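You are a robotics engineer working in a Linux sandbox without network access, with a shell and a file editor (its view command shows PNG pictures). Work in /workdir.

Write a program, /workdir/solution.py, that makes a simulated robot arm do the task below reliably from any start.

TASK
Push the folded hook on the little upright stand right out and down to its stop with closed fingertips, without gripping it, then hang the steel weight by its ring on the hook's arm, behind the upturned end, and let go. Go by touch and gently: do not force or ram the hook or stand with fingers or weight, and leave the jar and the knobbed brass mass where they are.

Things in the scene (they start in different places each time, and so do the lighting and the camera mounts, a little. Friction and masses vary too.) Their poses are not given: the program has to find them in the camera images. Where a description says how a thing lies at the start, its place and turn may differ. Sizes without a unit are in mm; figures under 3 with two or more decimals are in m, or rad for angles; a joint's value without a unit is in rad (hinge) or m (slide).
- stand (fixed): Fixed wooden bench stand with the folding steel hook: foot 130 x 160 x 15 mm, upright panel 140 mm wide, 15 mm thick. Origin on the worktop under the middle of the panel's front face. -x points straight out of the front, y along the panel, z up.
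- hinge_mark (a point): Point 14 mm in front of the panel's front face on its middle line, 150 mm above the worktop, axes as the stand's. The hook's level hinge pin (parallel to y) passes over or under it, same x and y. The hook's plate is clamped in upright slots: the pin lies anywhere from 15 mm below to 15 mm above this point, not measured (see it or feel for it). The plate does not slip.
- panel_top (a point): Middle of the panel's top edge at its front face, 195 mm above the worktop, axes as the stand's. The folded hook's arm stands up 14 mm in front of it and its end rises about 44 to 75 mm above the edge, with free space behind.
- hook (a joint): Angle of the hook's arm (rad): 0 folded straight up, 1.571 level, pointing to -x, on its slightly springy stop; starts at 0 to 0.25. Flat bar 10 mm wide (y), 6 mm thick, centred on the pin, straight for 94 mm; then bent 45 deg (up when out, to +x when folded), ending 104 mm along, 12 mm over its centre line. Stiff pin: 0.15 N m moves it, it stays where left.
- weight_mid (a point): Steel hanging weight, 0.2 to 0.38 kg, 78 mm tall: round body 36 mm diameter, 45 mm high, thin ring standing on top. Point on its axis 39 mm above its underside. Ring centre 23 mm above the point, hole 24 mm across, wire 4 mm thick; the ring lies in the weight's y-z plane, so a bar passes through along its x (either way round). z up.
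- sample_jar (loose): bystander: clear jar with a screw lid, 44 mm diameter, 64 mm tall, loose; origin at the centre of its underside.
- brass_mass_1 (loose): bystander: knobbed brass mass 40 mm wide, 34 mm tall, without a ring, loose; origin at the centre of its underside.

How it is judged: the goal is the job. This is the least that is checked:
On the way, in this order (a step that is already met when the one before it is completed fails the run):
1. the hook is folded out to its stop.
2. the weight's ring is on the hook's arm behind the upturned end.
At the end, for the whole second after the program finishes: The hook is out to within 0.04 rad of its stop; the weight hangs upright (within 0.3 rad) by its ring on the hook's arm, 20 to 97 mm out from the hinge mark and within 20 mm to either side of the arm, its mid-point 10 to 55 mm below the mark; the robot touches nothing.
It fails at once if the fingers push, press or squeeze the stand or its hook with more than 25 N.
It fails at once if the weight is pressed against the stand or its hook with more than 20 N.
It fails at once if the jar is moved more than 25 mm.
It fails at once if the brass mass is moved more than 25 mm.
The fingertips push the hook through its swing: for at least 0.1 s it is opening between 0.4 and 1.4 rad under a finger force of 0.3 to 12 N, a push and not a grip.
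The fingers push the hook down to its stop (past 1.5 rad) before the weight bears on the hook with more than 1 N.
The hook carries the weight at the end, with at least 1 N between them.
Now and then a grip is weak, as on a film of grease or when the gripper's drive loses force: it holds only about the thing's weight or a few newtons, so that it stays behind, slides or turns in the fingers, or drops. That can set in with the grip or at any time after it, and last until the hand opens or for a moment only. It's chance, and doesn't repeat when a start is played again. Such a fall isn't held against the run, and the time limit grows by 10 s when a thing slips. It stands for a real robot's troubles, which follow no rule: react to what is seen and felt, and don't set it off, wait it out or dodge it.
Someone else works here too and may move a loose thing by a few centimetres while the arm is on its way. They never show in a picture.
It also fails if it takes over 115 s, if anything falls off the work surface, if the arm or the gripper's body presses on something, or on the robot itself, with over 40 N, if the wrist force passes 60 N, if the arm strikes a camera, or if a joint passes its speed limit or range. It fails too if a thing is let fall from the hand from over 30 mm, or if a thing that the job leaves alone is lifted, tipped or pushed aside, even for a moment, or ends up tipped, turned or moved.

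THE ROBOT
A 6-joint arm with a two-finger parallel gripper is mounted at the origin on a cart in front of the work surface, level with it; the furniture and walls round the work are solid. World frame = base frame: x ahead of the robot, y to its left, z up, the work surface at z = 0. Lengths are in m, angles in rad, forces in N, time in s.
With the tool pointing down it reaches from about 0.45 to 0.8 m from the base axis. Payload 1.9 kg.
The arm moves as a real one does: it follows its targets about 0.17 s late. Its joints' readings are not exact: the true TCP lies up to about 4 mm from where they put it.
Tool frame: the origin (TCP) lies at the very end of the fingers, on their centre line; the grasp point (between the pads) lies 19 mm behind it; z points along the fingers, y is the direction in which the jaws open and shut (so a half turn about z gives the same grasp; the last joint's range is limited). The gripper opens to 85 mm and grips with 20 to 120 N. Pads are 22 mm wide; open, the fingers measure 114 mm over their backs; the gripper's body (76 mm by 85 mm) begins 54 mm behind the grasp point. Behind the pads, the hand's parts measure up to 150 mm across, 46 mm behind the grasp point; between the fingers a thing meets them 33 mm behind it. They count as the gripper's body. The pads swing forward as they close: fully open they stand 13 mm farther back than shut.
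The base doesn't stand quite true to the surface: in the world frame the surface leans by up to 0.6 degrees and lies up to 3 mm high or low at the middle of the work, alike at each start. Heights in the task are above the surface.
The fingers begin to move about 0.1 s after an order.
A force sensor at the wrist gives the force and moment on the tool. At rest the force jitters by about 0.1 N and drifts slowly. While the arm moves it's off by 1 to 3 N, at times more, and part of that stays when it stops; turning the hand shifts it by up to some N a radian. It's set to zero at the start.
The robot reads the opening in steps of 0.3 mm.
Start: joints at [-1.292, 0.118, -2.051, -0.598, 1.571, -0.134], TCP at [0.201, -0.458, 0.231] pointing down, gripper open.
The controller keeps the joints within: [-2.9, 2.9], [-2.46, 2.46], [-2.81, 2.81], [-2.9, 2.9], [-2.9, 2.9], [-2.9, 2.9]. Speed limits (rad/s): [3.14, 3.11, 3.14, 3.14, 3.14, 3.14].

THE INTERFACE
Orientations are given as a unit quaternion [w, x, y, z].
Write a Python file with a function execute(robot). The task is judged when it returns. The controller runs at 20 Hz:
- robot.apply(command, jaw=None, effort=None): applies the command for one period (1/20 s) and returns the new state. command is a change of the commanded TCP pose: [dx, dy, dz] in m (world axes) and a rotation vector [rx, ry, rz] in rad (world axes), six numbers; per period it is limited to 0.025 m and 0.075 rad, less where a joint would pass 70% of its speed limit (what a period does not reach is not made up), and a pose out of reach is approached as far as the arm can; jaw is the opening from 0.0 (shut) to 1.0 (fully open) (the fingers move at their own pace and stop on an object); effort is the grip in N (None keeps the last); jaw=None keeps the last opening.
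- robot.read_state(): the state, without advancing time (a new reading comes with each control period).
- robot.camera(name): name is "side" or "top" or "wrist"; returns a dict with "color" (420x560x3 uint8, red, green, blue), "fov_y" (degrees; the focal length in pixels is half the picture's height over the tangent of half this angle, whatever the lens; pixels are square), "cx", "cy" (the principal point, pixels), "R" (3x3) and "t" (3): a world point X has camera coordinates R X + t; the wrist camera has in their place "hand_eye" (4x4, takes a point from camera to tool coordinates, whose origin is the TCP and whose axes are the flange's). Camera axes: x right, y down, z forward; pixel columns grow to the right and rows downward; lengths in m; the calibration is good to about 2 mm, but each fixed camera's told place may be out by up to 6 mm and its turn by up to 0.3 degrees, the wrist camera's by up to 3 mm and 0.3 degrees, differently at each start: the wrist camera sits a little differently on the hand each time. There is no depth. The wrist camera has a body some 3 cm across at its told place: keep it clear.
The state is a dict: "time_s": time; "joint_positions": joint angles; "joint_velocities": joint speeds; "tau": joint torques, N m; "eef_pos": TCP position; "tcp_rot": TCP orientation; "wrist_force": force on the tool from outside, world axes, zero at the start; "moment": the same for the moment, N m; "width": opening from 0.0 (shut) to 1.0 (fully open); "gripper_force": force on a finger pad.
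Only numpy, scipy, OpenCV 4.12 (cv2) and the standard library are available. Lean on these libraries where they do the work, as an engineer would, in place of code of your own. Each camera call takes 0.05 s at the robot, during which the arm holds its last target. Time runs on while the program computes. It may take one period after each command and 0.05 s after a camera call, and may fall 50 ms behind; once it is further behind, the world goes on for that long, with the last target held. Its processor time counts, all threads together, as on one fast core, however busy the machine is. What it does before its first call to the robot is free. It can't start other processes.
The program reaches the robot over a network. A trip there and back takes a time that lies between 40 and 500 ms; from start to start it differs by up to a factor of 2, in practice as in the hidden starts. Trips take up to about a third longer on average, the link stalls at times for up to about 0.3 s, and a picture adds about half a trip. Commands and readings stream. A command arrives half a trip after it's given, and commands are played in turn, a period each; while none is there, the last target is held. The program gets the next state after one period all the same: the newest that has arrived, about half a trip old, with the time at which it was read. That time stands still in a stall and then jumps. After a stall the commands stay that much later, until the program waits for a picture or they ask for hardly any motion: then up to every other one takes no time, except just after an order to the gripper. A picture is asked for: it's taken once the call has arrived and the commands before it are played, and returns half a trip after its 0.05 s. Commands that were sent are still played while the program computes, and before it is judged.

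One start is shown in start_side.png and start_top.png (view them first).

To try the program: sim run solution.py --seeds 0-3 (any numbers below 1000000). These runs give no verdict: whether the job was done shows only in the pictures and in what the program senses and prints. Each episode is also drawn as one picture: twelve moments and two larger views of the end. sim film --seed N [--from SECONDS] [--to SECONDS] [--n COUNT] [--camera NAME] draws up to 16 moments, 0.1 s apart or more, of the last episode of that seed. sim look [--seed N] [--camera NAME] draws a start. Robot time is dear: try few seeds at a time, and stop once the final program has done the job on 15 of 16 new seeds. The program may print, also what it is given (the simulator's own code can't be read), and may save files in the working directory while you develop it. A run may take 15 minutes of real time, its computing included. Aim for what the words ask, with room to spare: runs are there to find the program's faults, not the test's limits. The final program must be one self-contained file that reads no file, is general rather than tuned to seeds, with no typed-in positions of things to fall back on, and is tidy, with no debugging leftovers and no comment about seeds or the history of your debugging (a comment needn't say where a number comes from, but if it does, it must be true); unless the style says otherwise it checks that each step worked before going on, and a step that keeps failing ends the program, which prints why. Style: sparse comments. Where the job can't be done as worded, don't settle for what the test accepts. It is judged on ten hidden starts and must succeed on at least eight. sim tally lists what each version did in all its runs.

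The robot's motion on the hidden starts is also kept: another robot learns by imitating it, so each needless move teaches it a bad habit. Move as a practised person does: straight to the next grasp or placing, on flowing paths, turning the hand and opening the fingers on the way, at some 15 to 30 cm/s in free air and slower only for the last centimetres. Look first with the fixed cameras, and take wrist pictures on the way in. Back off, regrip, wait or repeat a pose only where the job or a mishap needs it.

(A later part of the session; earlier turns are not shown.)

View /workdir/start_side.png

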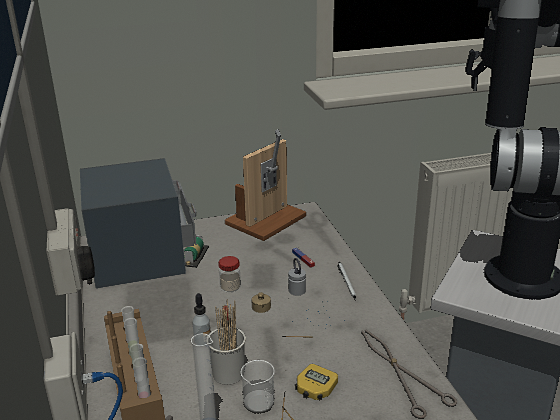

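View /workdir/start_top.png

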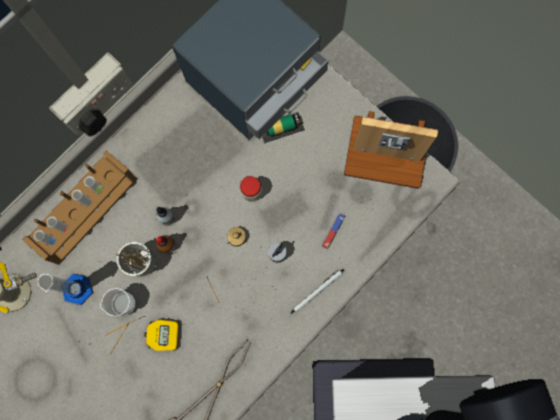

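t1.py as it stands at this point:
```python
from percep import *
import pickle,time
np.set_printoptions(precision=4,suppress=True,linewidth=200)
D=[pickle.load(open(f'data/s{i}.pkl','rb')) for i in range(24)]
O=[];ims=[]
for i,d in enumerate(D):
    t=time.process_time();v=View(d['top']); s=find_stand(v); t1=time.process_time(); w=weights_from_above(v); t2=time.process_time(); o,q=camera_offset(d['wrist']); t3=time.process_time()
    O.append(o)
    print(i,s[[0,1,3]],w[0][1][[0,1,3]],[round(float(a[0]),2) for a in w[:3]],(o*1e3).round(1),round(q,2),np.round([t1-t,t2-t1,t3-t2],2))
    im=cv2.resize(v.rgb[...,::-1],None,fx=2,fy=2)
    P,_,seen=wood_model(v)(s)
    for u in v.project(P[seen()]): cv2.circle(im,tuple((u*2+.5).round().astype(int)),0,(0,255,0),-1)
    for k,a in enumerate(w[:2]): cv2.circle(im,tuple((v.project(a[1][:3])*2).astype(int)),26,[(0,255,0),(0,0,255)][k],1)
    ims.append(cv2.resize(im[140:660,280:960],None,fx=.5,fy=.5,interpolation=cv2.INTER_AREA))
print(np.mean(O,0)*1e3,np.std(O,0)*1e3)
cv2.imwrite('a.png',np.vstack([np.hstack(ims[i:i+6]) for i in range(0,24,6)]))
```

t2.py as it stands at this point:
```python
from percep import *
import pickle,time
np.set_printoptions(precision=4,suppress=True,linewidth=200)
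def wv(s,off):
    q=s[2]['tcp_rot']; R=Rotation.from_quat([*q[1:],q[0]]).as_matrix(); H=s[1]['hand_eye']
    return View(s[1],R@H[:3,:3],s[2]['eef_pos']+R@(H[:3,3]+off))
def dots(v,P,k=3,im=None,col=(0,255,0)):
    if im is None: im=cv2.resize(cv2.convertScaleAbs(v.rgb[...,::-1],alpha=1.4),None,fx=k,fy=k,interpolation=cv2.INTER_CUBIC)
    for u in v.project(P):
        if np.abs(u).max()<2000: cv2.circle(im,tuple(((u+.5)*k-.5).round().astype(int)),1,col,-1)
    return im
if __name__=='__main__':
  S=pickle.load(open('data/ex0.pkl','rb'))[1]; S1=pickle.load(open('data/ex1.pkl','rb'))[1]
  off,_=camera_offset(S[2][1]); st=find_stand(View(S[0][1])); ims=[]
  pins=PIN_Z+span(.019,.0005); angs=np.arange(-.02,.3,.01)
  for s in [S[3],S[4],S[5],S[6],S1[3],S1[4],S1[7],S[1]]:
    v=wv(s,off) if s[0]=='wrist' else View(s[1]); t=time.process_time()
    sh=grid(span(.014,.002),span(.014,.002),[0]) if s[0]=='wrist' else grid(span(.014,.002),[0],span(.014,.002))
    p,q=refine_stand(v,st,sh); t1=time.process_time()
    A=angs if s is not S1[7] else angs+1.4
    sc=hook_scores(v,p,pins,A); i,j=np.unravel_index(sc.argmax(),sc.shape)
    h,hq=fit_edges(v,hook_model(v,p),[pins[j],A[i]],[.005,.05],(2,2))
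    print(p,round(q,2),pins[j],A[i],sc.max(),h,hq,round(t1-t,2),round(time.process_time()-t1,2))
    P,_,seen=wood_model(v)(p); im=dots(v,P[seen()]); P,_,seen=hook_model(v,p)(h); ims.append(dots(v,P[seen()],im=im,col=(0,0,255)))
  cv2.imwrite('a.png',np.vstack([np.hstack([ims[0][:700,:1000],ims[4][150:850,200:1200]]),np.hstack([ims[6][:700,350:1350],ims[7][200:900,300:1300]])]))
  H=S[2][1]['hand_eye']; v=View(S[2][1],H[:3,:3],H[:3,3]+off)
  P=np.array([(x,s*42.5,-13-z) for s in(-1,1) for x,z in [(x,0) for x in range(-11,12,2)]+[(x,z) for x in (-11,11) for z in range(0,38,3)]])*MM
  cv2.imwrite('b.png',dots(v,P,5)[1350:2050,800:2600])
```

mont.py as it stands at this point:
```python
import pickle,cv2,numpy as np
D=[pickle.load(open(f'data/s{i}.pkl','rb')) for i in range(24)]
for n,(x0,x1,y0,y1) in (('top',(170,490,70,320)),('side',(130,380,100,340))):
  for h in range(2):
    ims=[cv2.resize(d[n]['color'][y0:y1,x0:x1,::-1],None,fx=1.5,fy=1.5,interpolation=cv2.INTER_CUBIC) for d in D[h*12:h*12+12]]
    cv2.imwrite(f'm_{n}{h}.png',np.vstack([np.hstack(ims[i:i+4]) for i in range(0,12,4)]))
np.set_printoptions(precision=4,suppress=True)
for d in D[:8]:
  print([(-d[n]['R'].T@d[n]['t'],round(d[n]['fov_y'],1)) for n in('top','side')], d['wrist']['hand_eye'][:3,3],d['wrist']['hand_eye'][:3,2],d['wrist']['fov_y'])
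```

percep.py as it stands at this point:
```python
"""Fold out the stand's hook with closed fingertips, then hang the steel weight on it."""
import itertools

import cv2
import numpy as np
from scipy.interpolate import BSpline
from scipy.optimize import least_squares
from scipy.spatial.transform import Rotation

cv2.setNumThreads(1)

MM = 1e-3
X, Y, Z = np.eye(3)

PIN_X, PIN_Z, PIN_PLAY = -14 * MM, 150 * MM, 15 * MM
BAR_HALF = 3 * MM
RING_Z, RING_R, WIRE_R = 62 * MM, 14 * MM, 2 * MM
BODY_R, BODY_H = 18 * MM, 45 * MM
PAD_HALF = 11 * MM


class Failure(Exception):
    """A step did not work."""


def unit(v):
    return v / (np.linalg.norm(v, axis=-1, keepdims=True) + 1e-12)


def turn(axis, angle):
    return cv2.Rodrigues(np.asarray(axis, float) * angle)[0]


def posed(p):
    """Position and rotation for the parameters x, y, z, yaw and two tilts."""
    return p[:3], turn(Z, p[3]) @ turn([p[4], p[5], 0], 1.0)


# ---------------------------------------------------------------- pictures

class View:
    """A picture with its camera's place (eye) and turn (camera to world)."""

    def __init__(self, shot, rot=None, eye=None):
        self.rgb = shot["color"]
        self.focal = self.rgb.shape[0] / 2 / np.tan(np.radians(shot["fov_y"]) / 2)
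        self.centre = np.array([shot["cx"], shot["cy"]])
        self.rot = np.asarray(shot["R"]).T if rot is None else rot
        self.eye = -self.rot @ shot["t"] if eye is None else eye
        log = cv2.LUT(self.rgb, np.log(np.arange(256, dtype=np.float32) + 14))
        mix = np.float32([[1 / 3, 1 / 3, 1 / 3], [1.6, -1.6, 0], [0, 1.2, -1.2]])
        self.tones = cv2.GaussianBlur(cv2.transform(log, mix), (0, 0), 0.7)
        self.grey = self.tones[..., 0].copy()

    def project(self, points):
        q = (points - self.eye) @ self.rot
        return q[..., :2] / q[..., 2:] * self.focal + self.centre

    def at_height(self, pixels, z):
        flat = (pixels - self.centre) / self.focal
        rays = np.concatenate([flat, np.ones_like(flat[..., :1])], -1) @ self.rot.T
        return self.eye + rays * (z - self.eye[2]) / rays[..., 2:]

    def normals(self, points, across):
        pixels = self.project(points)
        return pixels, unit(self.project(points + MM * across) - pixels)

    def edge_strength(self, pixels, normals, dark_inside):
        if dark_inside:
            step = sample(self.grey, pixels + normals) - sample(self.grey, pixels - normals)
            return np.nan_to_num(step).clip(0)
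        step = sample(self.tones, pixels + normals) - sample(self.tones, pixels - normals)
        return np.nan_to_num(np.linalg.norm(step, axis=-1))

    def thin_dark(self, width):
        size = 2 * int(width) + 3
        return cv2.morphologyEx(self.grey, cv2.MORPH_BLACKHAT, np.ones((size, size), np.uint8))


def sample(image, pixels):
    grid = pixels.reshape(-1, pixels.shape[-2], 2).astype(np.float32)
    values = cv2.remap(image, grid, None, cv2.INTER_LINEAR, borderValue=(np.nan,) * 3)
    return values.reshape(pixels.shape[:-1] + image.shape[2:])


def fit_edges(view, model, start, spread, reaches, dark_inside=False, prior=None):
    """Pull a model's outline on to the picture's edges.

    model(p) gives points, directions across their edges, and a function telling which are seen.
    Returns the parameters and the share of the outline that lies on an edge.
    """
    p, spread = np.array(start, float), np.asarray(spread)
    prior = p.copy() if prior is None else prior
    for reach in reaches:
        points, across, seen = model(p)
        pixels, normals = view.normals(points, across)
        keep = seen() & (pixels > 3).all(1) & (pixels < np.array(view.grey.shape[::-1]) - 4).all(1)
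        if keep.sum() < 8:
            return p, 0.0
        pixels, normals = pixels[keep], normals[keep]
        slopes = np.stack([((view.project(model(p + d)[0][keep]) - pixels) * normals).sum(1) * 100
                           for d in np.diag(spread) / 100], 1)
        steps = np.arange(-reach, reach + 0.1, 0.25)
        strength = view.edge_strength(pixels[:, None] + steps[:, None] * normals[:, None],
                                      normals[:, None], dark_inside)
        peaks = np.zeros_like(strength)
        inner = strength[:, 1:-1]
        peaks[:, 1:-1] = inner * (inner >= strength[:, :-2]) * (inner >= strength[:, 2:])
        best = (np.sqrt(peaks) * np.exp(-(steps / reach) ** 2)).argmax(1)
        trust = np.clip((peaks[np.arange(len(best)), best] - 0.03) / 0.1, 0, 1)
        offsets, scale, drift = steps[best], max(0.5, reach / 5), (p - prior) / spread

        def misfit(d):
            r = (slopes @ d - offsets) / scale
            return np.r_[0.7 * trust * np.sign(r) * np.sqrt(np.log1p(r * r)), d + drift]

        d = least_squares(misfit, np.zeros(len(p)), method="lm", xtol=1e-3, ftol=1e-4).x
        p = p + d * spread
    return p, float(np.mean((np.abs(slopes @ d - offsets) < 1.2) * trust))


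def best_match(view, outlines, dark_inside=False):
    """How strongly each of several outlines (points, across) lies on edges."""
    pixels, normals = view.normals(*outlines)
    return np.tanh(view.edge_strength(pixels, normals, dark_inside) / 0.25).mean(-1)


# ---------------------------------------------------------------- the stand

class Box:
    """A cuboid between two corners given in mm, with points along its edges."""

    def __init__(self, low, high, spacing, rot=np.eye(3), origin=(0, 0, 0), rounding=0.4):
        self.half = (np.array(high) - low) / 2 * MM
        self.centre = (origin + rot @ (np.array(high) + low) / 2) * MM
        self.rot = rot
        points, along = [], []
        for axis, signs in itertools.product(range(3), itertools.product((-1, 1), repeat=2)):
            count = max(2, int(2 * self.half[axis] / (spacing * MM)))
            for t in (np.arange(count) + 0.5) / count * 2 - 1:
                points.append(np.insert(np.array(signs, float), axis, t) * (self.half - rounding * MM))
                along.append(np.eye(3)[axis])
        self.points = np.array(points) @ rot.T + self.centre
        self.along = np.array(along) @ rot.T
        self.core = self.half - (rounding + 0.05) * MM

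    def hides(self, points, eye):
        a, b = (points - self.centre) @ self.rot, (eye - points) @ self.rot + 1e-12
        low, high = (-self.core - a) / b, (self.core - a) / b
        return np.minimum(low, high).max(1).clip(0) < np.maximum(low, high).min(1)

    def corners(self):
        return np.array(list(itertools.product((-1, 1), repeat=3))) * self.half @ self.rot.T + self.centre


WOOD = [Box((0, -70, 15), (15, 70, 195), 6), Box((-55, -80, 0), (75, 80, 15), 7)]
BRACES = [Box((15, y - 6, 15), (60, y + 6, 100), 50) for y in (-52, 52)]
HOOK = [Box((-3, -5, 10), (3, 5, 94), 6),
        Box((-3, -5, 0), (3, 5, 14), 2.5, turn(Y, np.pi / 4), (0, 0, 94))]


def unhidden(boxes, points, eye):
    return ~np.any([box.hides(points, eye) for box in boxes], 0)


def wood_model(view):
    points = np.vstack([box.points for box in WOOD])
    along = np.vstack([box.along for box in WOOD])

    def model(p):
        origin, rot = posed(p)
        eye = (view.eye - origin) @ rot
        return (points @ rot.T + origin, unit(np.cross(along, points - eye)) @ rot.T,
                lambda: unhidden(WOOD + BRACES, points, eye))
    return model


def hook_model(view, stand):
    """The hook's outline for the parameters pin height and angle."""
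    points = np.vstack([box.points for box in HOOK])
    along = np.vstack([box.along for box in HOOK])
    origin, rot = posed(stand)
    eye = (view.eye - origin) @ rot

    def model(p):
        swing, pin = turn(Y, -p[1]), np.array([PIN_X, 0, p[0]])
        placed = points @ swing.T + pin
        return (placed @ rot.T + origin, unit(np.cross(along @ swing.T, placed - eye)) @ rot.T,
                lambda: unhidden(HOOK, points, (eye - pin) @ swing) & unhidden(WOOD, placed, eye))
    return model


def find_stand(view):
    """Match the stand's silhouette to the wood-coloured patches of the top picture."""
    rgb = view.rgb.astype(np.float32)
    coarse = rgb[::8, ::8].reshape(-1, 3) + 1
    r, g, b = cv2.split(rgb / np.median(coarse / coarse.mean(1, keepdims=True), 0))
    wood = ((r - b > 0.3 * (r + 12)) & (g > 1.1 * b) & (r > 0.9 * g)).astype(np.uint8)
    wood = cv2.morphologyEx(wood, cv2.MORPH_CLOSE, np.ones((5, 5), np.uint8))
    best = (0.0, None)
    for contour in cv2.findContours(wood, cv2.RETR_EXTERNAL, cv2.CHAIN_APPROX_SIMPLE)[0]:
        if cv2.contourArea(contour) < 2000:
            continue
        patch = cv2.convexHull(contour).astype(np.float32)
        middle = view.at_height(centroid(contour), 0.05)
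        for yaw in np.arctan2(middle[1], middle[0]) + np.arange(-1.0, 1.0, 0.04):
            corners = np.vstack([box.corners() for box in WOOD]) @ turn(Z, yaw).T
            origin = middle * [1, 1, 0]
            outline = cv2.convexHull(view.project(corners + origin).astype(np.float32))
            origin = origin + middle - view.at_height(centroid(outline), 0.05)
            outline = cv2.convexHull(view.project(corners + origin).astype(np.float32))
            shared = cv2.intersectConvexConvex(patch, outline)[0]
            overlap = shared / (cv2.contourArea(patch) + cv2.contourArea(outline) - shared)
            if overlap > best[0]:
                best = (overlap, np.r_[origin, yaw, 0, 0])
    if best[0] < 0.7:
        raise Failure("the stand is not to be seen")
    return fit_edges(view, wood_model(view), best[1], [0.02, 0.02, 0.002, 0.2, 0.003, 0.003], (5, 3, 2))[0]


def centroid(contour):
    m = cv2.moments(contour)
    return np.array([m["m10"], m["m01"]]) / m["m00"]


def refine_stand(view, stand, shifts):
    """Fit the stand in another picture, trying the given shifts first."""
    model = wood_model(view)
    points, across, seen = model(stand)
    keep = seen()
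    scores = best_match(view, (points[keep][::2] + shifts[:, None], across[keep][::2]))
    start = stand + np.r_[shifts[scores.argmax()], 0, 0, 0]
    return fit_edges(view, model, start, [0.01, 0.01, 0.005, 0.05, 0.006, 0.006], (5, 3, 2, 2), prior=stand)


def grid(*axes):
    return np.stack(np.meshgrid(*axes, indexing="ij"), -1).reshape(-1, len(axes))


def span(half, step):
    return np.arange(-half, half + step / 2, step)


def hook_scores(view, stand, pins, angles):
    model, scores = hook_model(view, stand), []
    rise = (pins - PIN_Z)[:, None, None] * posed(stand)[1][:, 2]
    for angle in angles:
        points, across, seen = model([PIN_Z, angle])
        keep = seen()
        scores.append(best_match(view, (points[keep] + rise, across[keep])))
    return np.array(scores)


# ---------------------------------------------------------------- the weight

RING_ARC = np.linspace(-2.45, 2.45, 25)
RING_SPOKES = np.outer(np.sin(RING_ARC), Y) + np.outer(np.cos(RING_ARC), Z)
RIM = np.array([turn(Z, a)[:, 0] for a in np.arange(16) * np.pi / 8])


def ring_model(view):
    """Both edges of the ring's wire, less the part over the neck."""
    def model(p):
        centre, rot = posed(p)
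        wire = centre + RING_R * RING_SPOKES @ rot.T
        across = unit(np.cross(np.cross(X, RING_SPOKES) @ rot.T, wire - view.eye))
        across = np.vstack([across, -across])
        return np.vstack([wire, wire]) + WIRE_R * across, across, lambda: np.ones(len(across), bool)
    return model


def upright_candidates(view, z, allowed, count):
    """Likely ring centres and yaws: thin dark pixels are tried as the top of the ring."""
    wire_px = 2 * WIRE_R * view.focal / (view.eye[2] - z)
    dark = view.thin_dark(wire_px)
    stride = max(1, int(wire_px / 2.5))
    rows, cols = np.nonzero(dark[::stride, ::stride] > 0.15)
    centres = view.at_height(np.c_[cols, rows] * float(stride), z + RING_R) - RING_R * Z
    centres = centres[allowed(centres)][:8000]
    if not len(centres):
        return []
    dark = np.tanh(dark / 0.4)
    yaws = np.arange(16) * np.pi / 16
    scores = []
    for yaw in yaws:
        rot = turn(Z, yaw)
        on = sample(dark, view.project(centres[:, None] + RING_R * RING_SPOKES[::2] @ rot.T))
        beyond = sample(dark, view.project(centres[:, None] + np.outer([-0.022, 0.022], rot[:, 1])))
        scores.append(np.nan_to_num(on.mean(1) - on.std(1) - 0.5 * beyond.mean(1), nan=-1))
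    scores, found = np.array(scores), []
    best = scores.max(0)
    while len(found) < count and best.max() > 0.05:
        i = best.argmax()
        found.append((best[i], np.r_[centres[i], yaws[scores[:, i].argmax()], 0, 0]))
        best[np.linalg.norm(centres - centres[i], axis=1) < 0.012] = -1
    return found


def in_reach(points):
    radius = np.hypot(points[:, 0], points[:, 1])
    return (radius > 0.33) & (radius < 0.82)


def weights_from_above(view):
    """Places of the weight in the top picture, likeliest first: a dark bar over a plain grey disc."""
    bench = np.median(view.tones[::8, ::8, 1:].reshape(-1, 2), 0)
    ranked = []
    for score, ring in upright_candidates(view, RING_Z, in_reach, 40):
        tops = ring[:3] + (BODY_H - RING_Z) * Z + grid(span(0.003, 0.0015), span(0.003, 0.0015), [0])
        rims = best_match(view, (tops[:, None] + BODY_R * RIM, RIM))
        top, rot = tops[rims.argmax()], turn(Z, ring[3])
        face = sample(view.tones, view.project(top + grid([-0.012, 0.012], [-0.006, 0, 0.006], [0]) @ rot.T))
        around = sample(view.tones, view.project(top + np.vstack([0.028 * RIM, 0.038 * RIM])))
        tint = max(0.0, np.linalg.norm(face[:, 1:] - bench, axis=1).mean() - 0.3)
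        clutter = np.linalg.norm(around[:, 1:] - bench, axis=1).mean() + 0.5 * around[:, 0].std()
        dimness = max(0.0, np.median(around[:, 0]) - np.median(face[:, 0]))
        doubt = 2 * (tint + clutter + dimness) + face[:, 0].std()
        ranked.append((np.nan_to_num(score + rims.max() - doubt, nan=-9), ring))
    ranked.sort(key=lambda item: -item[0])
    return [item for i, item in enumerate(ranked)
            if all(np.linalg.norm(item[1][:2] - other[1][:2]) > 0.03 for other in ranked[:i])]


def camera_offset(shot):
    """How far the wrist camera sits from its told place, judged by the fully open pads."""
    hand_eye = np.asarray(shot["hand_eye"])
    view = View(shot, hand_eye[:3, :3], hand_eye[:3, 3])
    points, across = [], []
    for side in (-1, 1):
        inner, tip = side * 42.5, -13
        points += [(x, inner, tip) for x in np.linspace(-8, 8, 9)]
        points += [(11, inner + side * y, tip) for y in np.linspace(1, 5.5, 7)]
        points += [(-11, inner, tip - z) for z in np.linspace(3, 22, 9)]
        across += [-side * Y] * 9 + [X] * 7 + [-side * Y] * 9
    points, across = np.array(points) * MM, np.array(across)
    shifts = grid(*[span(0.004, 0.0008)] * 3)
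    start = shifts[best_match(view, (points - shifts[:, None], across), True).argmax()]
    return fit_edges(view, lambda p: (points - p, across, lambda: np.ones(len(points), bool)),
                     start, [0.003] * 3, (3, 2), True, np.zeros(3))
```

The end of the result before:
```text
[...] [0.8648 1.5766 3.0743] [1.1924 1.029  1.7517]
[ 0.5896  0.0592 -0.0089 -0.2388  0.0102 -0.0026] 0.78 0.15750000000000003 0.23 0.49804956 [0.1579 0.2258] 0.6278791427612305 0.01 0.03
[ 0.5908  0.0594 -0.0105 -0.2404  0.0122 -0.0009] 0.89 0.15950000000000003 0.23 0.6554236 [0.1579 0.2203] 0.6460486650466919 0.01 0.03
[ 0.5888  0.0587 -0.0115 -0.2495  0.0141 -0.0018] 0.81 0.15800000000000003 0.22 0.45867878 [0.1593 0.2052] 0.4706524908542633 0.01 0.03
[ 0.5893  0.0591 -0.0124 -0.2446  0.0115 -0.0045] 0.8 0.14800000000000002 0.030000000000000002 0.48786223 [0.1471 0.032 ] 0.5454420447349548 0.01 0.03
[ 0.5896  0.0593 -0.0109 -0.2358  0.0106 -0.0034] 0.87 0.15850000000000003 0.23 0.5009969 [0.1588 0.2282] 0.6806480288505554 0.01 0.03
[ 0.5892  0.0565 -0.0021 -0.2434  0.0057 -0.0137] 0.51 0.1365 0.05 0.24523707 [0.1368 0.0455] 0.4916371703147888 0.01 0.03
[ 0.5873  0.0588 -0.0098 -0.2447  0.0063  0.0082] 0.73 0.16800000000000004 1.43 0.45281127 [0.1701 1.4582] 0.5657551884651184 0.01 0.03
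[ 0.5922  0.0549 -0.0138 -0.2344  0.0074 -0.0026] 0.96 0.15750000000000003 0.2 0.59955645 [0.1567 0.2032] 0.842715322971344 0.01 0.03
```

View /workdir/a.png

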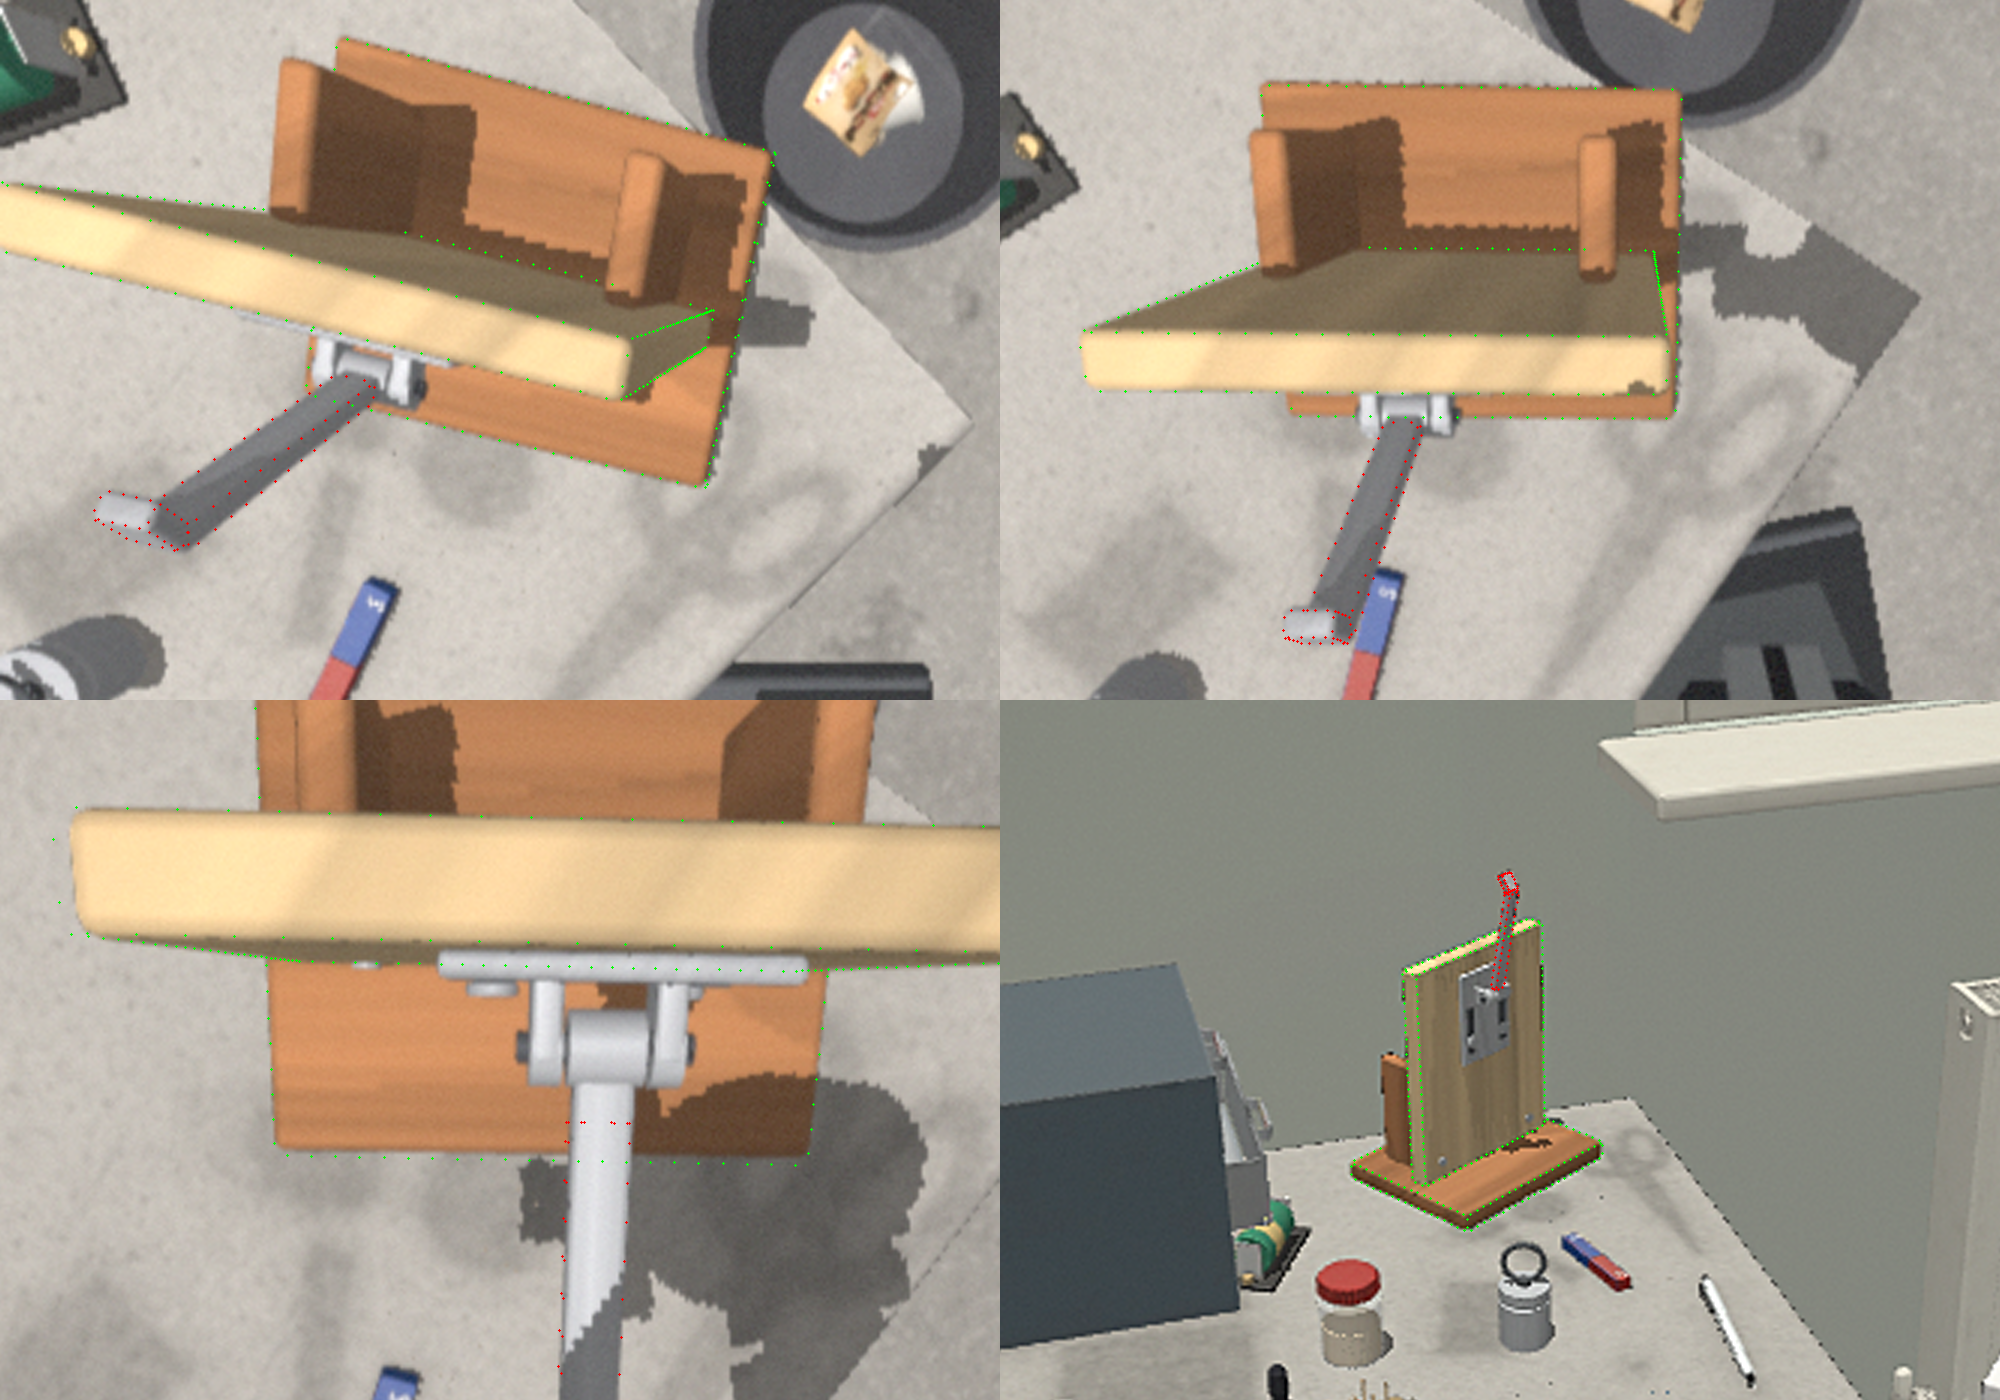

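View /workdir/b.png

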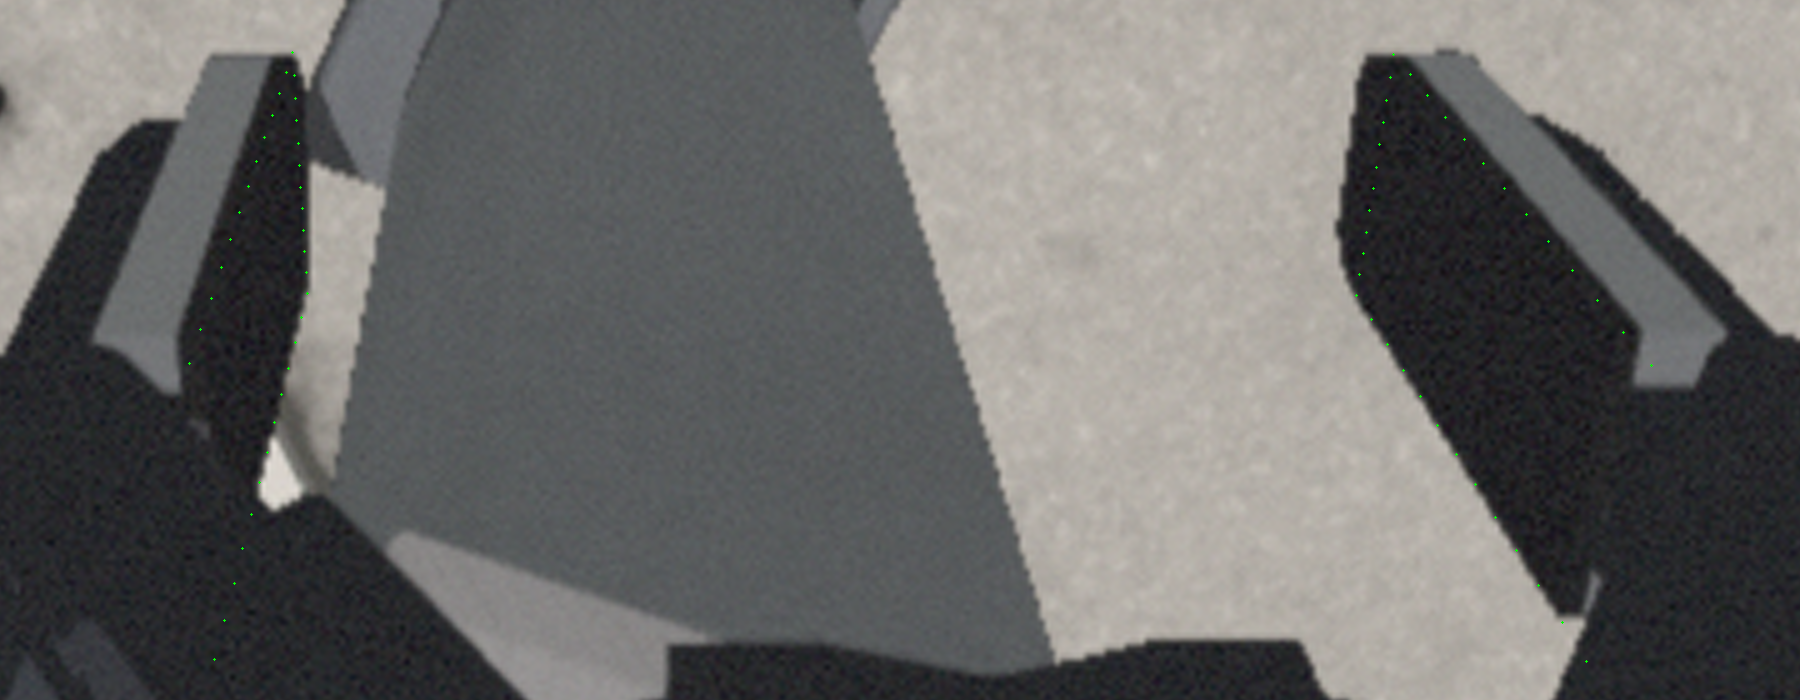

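```bash
cd /workdir; cat > t3.py <<'E'
from t2 import *
import percep
S=pickle.load(open('data/ex0.pkl','rb'))[1]; S1=pickle.load(open('data/ex1.pkl','rb'))[1]
st=find_stand(View(S[0][1])); obs=[]
for s in [S[3],S[4],S[5],S[6],S1[3],S1[7],S1[8]]:
    v=wv(s,np.zeros(3)); p,q=refine_stand(v,st,grid(span(.014,.002),span(.014,.002),[0])); print(p,q)
    P,A,seen=wood_model(v)(p); px,n=v.normals(P,A); k=seen()&(px>8).all(1)&(px<[552,255]).all(1)
    steps=np.arange(-4,4.01,.125); g=v.edge_strength(px[k][:,None]+steps[:,None]*n[k][:,None],n[k][:,None],False)
    b=g.argmax(1); ok=(g.max(1)>.2)&(b>0)&(b<len(steps)-1)
    o,R=posed(p); L=(P[k]-o)@R
    obs.append((v,L[ok],(px[k]+steps[b][:,None]*n[k])[ok],n[k][ok]))
def res(x,free):
    p=x[:6]; e=x[6:]*free; o,R=posed(p); out=[]
    for v,L,px,n in obs:
        L=L.copy(); foot=(L[:,2]<.015)
        L[foot,0]+=e[8]; 
        L[foot,:2]-=e[9]*np.sign(L[foot,:2]-[.01,0])*(np.abs(L[foot,:2]-[.01,0])>[.064,.079])
        c=np.array([.0075,0,.105]); L[~foot]-=e[10]*np.sign(L[~foot]-c)*(np.abs(L[~foot]-c)>[.007,.069,.089])
        q=((L@R.T+o-v.eye)@v.rot-e[:3])@turn(e[3:6],1.); u=q[:,:2]/q[:,2:]; u=u*(1+e[6]*(u*u).sum(1,keepdims=True))*(1+e[7])
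        out.append(((u*v.focal+v.centre-px)*n).sum(1))
    return np.r_[np.concatenate(out),x[6:]/[.001,.001,.001,.003,.003,.003,.1,.05,.01,.01,.01]*.5]
for free in ([1]*6+[0,0,1,1,1],[1]*6+[1,0,1,1,1],[1]*6+[0,1,1,1,1],[1]*11):
    r=least_squares(res,np.r_[st,np.zeros(11)],args=(np.array(free),),loss='cauchy',f_scale=.5,x_scale=.01)
    print(r.cost,np.median(np.abs(r.fun)),r.x[:6],r.x[6:]*free)
# pad corners
D=[pickle.load(open(f'data/s{i}.pkl','rb')) for i in range(24)]
E
OMP_NUM_THREADS=1 python3 t3.py
```

```text
[ 0.5889  0.0592 -0.0035 -0.2386  0.009  -0.0027] 0.7751462459564209
[ 0.5882  0.0596 -0.0056 -0.241   0.0115 -0.0009] 0.8978359699249268
[ 0.5882  0.059  -0.0061 -0.2491  0.0146 -0.0018] 0.8144705891609192
[ 0.5886  0.0593 -0.0071 -0.2442  0.0113 -0.0052] 0.8021789789199829
[ 0.589   0.0596 -0.0053 -0.2357  0.0108 -0.0034] 0.8586956262588501
[ 0.5867  0.0591 -0.0039 -0.2444  0.0117  0.0079] 0.7528834939002991
[ 0.5871  0.0583 -0.0023 -0.2191  0.0016 -0.0057] 0.47034603357315063
107.23994995284981 0.34704338883937474 [ 0.588   0.0577 -0.006  -0.2411  0.0068  0.0089] [-0.0018 -0.0028  0.0009 -0.0028  0.0086 -0.0002 -0.     -0.      0.0021  0.0001  0.0002]
107.23324160819689 0.3499246409954085 [ 0.5881  0.0577 -0.006  -0.2411  0.0066  0.0089] [-0.0018 -0.0029  0.001  -0.0029  0.0087 -0.0002 -0.0007  0.      0.0021  0.0001  0.0002]
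106.29333180068122 0.34424842817137524 [ 0.5881  0.0576 -0.0061 -0.241   0.0063  0.0086] [-0.0019 -0.003   0.002  -0.0035  0.0091 -0.      0.     -0.0043  0.002  -0.      0.0001]
106.28663235802395 0.3423793510609483 [ 0.588   0.0576 -0.0061 -0.2411  0.0064  0.0086] [-0.0018 -0.003   0.0019 -0.0034  0.009   0.      0.0007 -0.0043  0.002  -0.      0.0001]
```

```bash
cd /workdir; sed -i 's/Box((-55, -80, 0), (75, 80, 15), 7)/Box((-53, -80, 0), (77, 80, 15), 7)/' percep.py; cat > t4.py <<'E'
from t2 import *
D=[pickle.load(open(f'data/s{i}.pkl','rb')) for i in range(24)]
# line fits of pad edges in each picture, by darkness threshold crossing
def cross(g,p0,d,n=22):
    t=np.arange(0,n,.1); pr=sample(g,(np.array(p0)+t[:,None]*np.array(d))[None])[0]; gr=np.gradient(pr); return t,pr,gr
R=[]
for d in D:
    H=d['wrist']['hand_eye']; v=View(d['wrist'],H[:3,:3],H[:3,3]); g=cv2.GaussianBlur(v.rgb.astype(np.float32).mean(2),(0,0),.7)
    def edge(p0,dd,n=24):
        t,pr,gr=cross(v.grey,p0,dd,n); i=gr.argmax(); return np.array(p0)+t[i]*np.array(dd)
    def onplane(px,ax,val):
        r=np.append((px-v.centre)/v.focal,1)@v.rot.T; return (v.eye+r*(val-v.eye[ax])/r[ax])*1e3
    l=edge((212,305),(1,0),16); r=edge((440,300),(-1,0),22)
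    tl=edge((l[0]-4.5,292),(0,-1),20); tr=edge((r[0]+5.5,292),(0,-1),20)
    fr=edge((r[0]+30,tr[1]+72),(-1,0),24); fr2=edge((r[0]+42,tr[1]+92),(-1,0),24)
    R.append(np.r_[onplane(l,2,-.013)[1],onplane(r,2,-.013)[1],onplane(tl,2,-.013)[0],onplane(tr,2,-.013)[0],onplane(fr,0,-.011)[1:],onplane(fr2,0,-.011)[1:]])
R=np.array(R);print(R.round(1));print(R.mean(0),R.std(0),(R[:,1]-R[:,0]).mean(),(R[:,1]-R[:,0]).std())
E
python3 t4.py
```

```text
[[-43.1  42.6   7.1   7.   41.6 -33.5  42.  -43.3]
 [-46.   39.6   7.3   7.9  39.3 -32.5  39.3 -42.4]
 [-43.5  41.6   7.    6.6  40.9 -34.   40.8 -43.7]
 [-43.9  41.8   8.6   8.6  42.3 -31.6  42.  -41.6]
 [-43.5  40.4  10.5  10.6  42.6 -29.1  42.3 -39.5]
 [-43.3  41.4   2.7  10.8  43.8 -28.9  43.8 -39.3]
 [-43.3  43.1   7.7   7.7  42.9 -32.7  43.  -42.6]
 [-44.8  40.8   8.2   9.1  41.4 -31.1  41.3 -41.2]
 [-45.4  40.8   7.7   7.7  40.3 -32.7  40.2 -42.6]
 [-43.1  42.9   8.9   8.6  42.8 -31.7  43.  -41.7]
 [-45.6  38.8   7.7   8.3  38.8 -31.9  38.9 -41.9]
 [-43.1  42.    7.3   7.2  40.7 -33.2  41.  -43. ]
 [-44.8  42.1   9.1   9.3  42.3 -30.8  42.2 -40.9]
 [-42.7  43.7   8.5   8.3  43.3 -31.9  43.3 -41.9]
 [-43.5  42.4   7.3   7.4  41.7 -33.   41.9 -42.8]
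 [-46.8  39.5   8.6   9.1  39.4 -31.1  39.5 -41.2]
 [-44.8  41.6   6.6   6.5  40.5 -34.1  40.4 -43.8]
 [-44.7  41.4  10.    8.8  42.2 -31.4  42.3 -41.5]
 [-43.9  42.9   5.9   6.1  41.  -34.6  41.  -44.2]
 [-45.4  40.    8.2   7.9  39.7 -32.5  39.7 -42.4]
 [-43.9  42.    8.6   8.8  42.4 -31.4  42.1 -41.5]
 [-44.3  42.1   9.8   9.2  42.6 -30.8  42.7 -41. ]
 [-43.9  41.2   8.4   8.6  41.7 -31.7  41.7 -41.7]
 [-44.4  42.6   6.8   6.7  41.5 -33.8  41.4 -43.5]]
[-44.2396  41.5573   7.8638   8.1963  41.4812 -32.0824  41.492  -42.0589] [1.0285 1.213  1.5258 1.183  1.2989 1.412  1.2956 1.2171] 85.79684003954328 0.7632383150812635
```

```bash
cd /workdir; python3 - <<'E'
s=open('percep.py').read()
a=s.index('def upright_candidates'); 
s=s[:a]+'''def ring_scores(view, z, allowed):
    """Ring centres at height z whose top is a thin dark pixel, and how well each yaw fits them."""
    wire = 2 * WIRE_R * view.focal / (view.eye[2] - z)
    dark = view.thin_dark(wire)
    stride = max(1, int(wire / 2.5))
    rows, cols = np.nonzero(dark[::stride, ::stride] > 0.12)
    centres = view.at_height(np.c_[cols, rows] * float(stride), z + RING_R) - RING_R * Z
    centres = centres[allowed(centres)][:20000]
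    if not len(centres):
        raise Failure("no ring is to be seen")
    dark = np.tanh(dark / 0.4)
    scores = []
    for yaw in YAWS:
        rot = turn(Z, yaw)
        on = sample(dark, view.project(centres[:, None] + RING_R * RING_SPOKES[::2] @ rot.T))
        beyond = sample(dark, view.project(centres[:, None] + np.outer([-0.022, 0.022], rot[:, 1])))
        scores.append(np.nan_to_num(on.mean(1) - on.std(1) - 0.5 * beyond.mean(1), nan=-1))
    return centres, YAWS[np.argmax(scores, 0)], np.max(scores, 0)


def distinct_best(centres, yaws, scores, count, apart):
    found, scores = [], scores.copy()
    while len(found) < count and np.isfinite(scores.max()):
        i = scores.argmax()
        found.append((scores[i], np.r_[centres[i], yaws[i], 0, 0]))
        scores[np.linalg.norm(centres - centres[i], axis=1) < apart] = -np.inf
    return found


def weights_from_above(view):
    """Places of the weight in the top picture, likeliest first: a dark bar over a plain grey disc."""
    bench = np.median(view.tones[::8, ::8, 1:].reshape(-1, 2), 0)

    def tones(centres, offsets):
        return sample(view.tones, view.project(centres[:, None] + (BODY_H - RING_Z) * Z + offsets))

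    def clutter(centres):
        around = tones(centres, np.vstack([0.028 * RIM[::2], 0.038 * RIM[1::2]]))
        return np.linalg.norm(around[..., 1:] - bench, axis=-1).mean(1) + 0.4 * around[..., 0].std(1)

    def allowed(centres):
        radius = np.hypot(centres[:, 0], centres[:, 1])
        return (radius > 0.33) & (radius < 0.82) & (clutter(centres) < 0.5)

    centres, yaws, scores = ring_scores(view, RING_Z, allowed)
    inner, outer = tones(centres, 0.014 * RIM), tones(centres, 0.021 * RIM)
    rim = np.tanh((inner - outer)[..., 0].clip(0) / 0.3 + np.linalg.norm((inner - outer)[..., 1:], axis=-1) / 0.3)
    tint = (np.linalg.norm(inner[..., 1:] - bench, axis=-1).mean(1) - 0.3).clip(0)
    face = np.sort(inner[..., 0], 1)[:, 7:]
    dimness = (np.median(outer[..., 0], 1) - face.mean(1)).clip(0)
    scores = scores + rim.mean(1) - 2 * (tint + clutter(centres) + dimness + face.std(1))
    return distinct_best(centres, yaws, np.nan_to_num(scores, nan=-9), 3, 0.03)


def camera_offset(shot):
    """How far the wrist camera sits from its told place, judged by the fully open pads."""
    hand_eye = np.asarray(shot["hand_eye"])
    view = View(shot, hand_eye[:3, :3], hand_eye[:3, 3])
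    points, across = [], []
    for side in (-1, 1):
        inner, tip = side * 42.9, -13
        points += [(x, inner, tip) for x in np.linspace(-6, 6, 9)]
        points += [(8, inner + side * y, tip) for y in np.linspace(1, 5.5, 7)]
        points += [(-11, inner, tip - z) for z in np.linspace(6, 22, 9)]
        across += [-side * Y] * 9 + [X] * 7 + [-side * Y] * 9
    points, across = np.array(points) * MM, np.array(across)
    shifts = grid(*[span(0.0048, 0.0008)] * 3)
    start = shifts[best_match(view, (points - shifts[:, None], across), True).argmax()]
    return fit_edges(view, lambda p: (points - p, across, lambda: np.ones(len(points), bool)),
                     start, [0.003] * 3, (3, 2), True, np.zeros(3))
'''
s=s.replace("RIM = np","YAWS = np.arange(16) * np.pi / 16\nRIM = np")
open('percep.py','w').write(s)
E
OMP_NUM_THREADS=1 python3 t1.py
cat > t5.py <<'E'
from t2 import *
S=pickle.load(open('data/ex0.pkl','rb'))[1]; S1=pickle.load(open('data/ex1.pkl','rb'))[1]
off,_=camera_offset(S[2][1]); ims=[]
for s in [S[8],S[10],S[11],S1[8],S1[9],S1[10],S1[11],S1[12],S1[13],S1[15]]:
    v=wv(s,off); t=time.process_time(); e=s[2]['eef_pos']; held=s[2]['width']<.4
    z=e[2]+.031 if held else .058
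    c=distinct_best(*ring_scores(v,z,lambda c:np.linalg.norm(c[:,:2]-(e[:2] if held else [.44,.25]),axis=1)<(.015 if held else .08)),3,.015)
    p,q=fit_edges(v,ring_model(v),c[0][1],[.01,.01,.005,.3,.02,.02],(4,3,2,2),True)
    print([round(float(a[0]),2) for a in c],p,round(q,2),p[:3]-e,round(time.process_time()-t,2))
    u=(v.project(p[:3])*4).astype(int); im=cv2.copyMakeBorder(dots(v,ring_model(v)(p)[0],4),200,200,200,200,0); ims.append(im[u[1]:u[1]+400,u[0]:u[0]+400])
cv2.imwrite('b.png',np.vstack([np.hstack(ims[:5]),np.hstack(ims[5:])]))
E
OMP_NUM_THREADS=1 python3 t5.py
```

View /workdir/b.png

```text
0 [ 0.5942  0.0558 -0.2465] [0.4495 0.2545 2.1598] [1.2, 0.6, 0.6] [ 1.2  0.2 -0.2] 0.98 [0.02 0.1  0.02]
1 [0.5791 0.1383 0.2684] [0.6066 0.3782 2.9452] [0.75, 0.73, 0.56] [ 0.6  3.2 -0.7] 0.86 [0.02 0.11 0.01]
2 [ 0.5816  0.0605 -0.2005] [0.4971 0.2936 2.5525] [1.13, 0.59, 0.49] [ 1.9  0.8 -1.5] 1.0 [0.02 0.13 0.01]
3 [0.5692 0.0484 0.0706] [0.5039 0.2577 1.3744] [1.29, 0.7, 0.64] [-0.7  1.  -0.2] 1.0 [0.02 0.09 0.01]
4 [ 0.5957  0.0814 -0.2089] [0.3985 0.2405 2.9452] [1.3, 0.38, 0.36] [-1.   1.1 -3.6] 0.98 [0.02 0.09 0.01]
5 [ 0.5975  0.1117 -0.1015] [0.5315 0.4498 1.5708] [1.18, 0.44, 0.39] [-2.4  0.5 -2.9] 0.88 [0.02 0.09 0.02]
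6 [ 0.5888  0.0623 -0.0438] [0.4801 0.3011 0.589 ] [1.26, 0.58, 0.53] [-0.4  0.2  1. ] 1.0 [0.02 0.1  0.01]
7 [ 0.5799  0.0914 -0.1227] [0.4712 0.2027 2.1598] [1.18, 0.57, 0.46] [-0.4  1.9 -0.2] 0.96 [0.02 0.11 0.02]
8 [0.5741 0.0857 0.1777] [0.4543 0.2944 1.5708] [1.24, 0.69, 0.38] [ 0.4  2.3 -0.4] 0.96 [0.02 0.1  0.01]
9 [0.6065 0.0604 0.1751] [0.4676 0.2725 0.589 ] [1.03, 0.49, 0.4] [-0.2 -0.1 -1. ] 0.84 [0.02 0.1  0.02]
10 [ 0.6028  0.0537 -0.1708] [0.4043 0.339  1.9635] [1.17, 0.58, 0.56] [ 1.3  3.1 -2.6] 1.0 [0.02 0.09 0.01]
11 [ 0.5625  0.0785 -0.2356] [0.4107 0.3282 0.9817] [1.14, 0.57, 0.48] [ 2.1  0.4 -2.2] 0.94 [0.02 0.15 0.02]
12 [ 0.5756  0.1277 -0.1549] [0.3782 0.2321 2.7489] [1.43, 0.49, 0.48] [-1.4  1.4  0.3] 0.98 [0.02 0.11 0.01]
13 [ 0.605   0.1166 -0.1069] [0.4031 0.3113 1.5708] [1.36, 0.61, 0.57] [-0.2 -0.3 -0.2] 0.92 [0.02 0.1  0.02]
14 [0.5973 0.0732 0.227 ] [0.4609 0.3724 1.1781] [1.28, 0.66, 0.59] [ 1.   0.5 -0.7] 1.0 [0.02 0.1  0.01]
15 [ 0.5809  0.1195 -0.2288] [0.37   0.4393 0.9817] [1.18, 0.51, 0.44] [-0.6  3.8 -0.3] 0.8 [0.02 0.1  0.02]
16 [ 0.5854  0.0681 -0.0576] [0.4482 0.2214 1.9635] [1.06, 0.49, 0.46] [1.3 1.8 0.3] 0.92 [0.02 0.11 0.01]
17 [ 0.5928  0.0487 -0.0503] [0.3967 0.2341 1.1781] [1.02, 0.55, 0.44] [-1.9  1.8  0. ] 0.78 [0.02 0.11 0.02]
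18 [ 0.5524  0.0683 -0.2053] [0.4166 0.3971 2.7489] [1.26, 0.72, 0.59] [1.5 0.7 0.9] 1.0 [0.02 0.1  0.01]
19 [ 0.6049  0.1255 -0.2169] [0.5442 0.3724 1.5708] [1.12, 0.42, 0.39] [ 0.6  2.9 -1.2] 0.94 [0.02 0.08 0.01]
20 [0.5754 0.0696 0.0391] [0.3394 0.2512 1.1781] [0.9, 0.49, 0.37] [-0.5  1.  -0.5] 0.89 [0.02 0.07 0.01]
21 [ 0.6001  0.103  -0.2023] [0.4544 0.2785 0.    ] [1.12, 0.48, 0.45] [-1.4  1.1 -0.4] 0.96 [0.02 0.1  0.01]
22 [0.5787 0.047  0.1041] [0.3768 0.3023 0.3927] [1.25, 0.57, 0.29] [ 0.4  0.8 -1.9] 0.98 [0.02 0.09 0.01]
23 [ 0.5903  0.0941 -0.1943] [0.4582 0.3596 2.3562] [1.3, 0.53, 0.47] [0.2 0.9 1.5] 0.98 [0.02 0.12 0.01]
[ 0.0609  1.2997 -0.6978] [1.1704 1.0659 1.2129]
[0.65, 0.14, 0.12] [ 0.441   0.2532  0.0551  2.0465 -0.0001 -0.0059] 0.67 [-0.0092 -0.0464 -0.1655] 0.02
[0.81, 0.78, 0.72] [ 0.4416  0.2525  0.0569  2.0493 -0.0003 -0.0175] 0.82 [-0.0085 -0.0472 -0.0838] 0.02
[0.96, 0.39, 0.25] [0.4419 0.2593 0.0571 2.0582 0.0001 0.004 ] 1.0 [ 0.0218  0.1795 -0.0933] 0.01
[0.72, 0.53, 0.49] [ 0.413   0.2508  0.0592  1.3702  0.0003 -0.0143] 0.39 [-0.0822  0.0718 -0.1514] 0.03
[0.91, 0.88, 0.35] [ 0.4533  0.3174  0.0601  0.3962 -0.0004 -0.0038] 0.55 [ 0.0101  0.0621 -0.0506] 0.02
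[0.9, 0.55, 0.53] [ 0.4425  0.2549  0.0595  2.0515  0.0016 -0.0054] 1.0 [-0.0004 -0.0003  0.0289] 0.01
[0.83, 0.2] [ 0.4431  0.2549  0.0598  2.0475  0.0017 -0.0052] 0.88 [-0.0002 -0.0004  0.0291] 0.01
[0.83, 0.32] [ 0.4428  0.2547  0.1492  2.0513  0.0021 -0.0051] 0.88 [-0.0001 -0.0004  0.029 ] 0.01
[0.67, 0.02, -0.0] [ 0.4338  0.0904  0.1545  2.7924  0.0017 -0.0081] 0.88 [ 0.0001 -0.0004  0.029 ] 0.01
[0.61, 0.05] [ 0.4581  0.0849  0.1545  2.7925  0.0013 -0.0057] 0.88 [ 0.0001 -0.0004  0.029 ] 0.01
```

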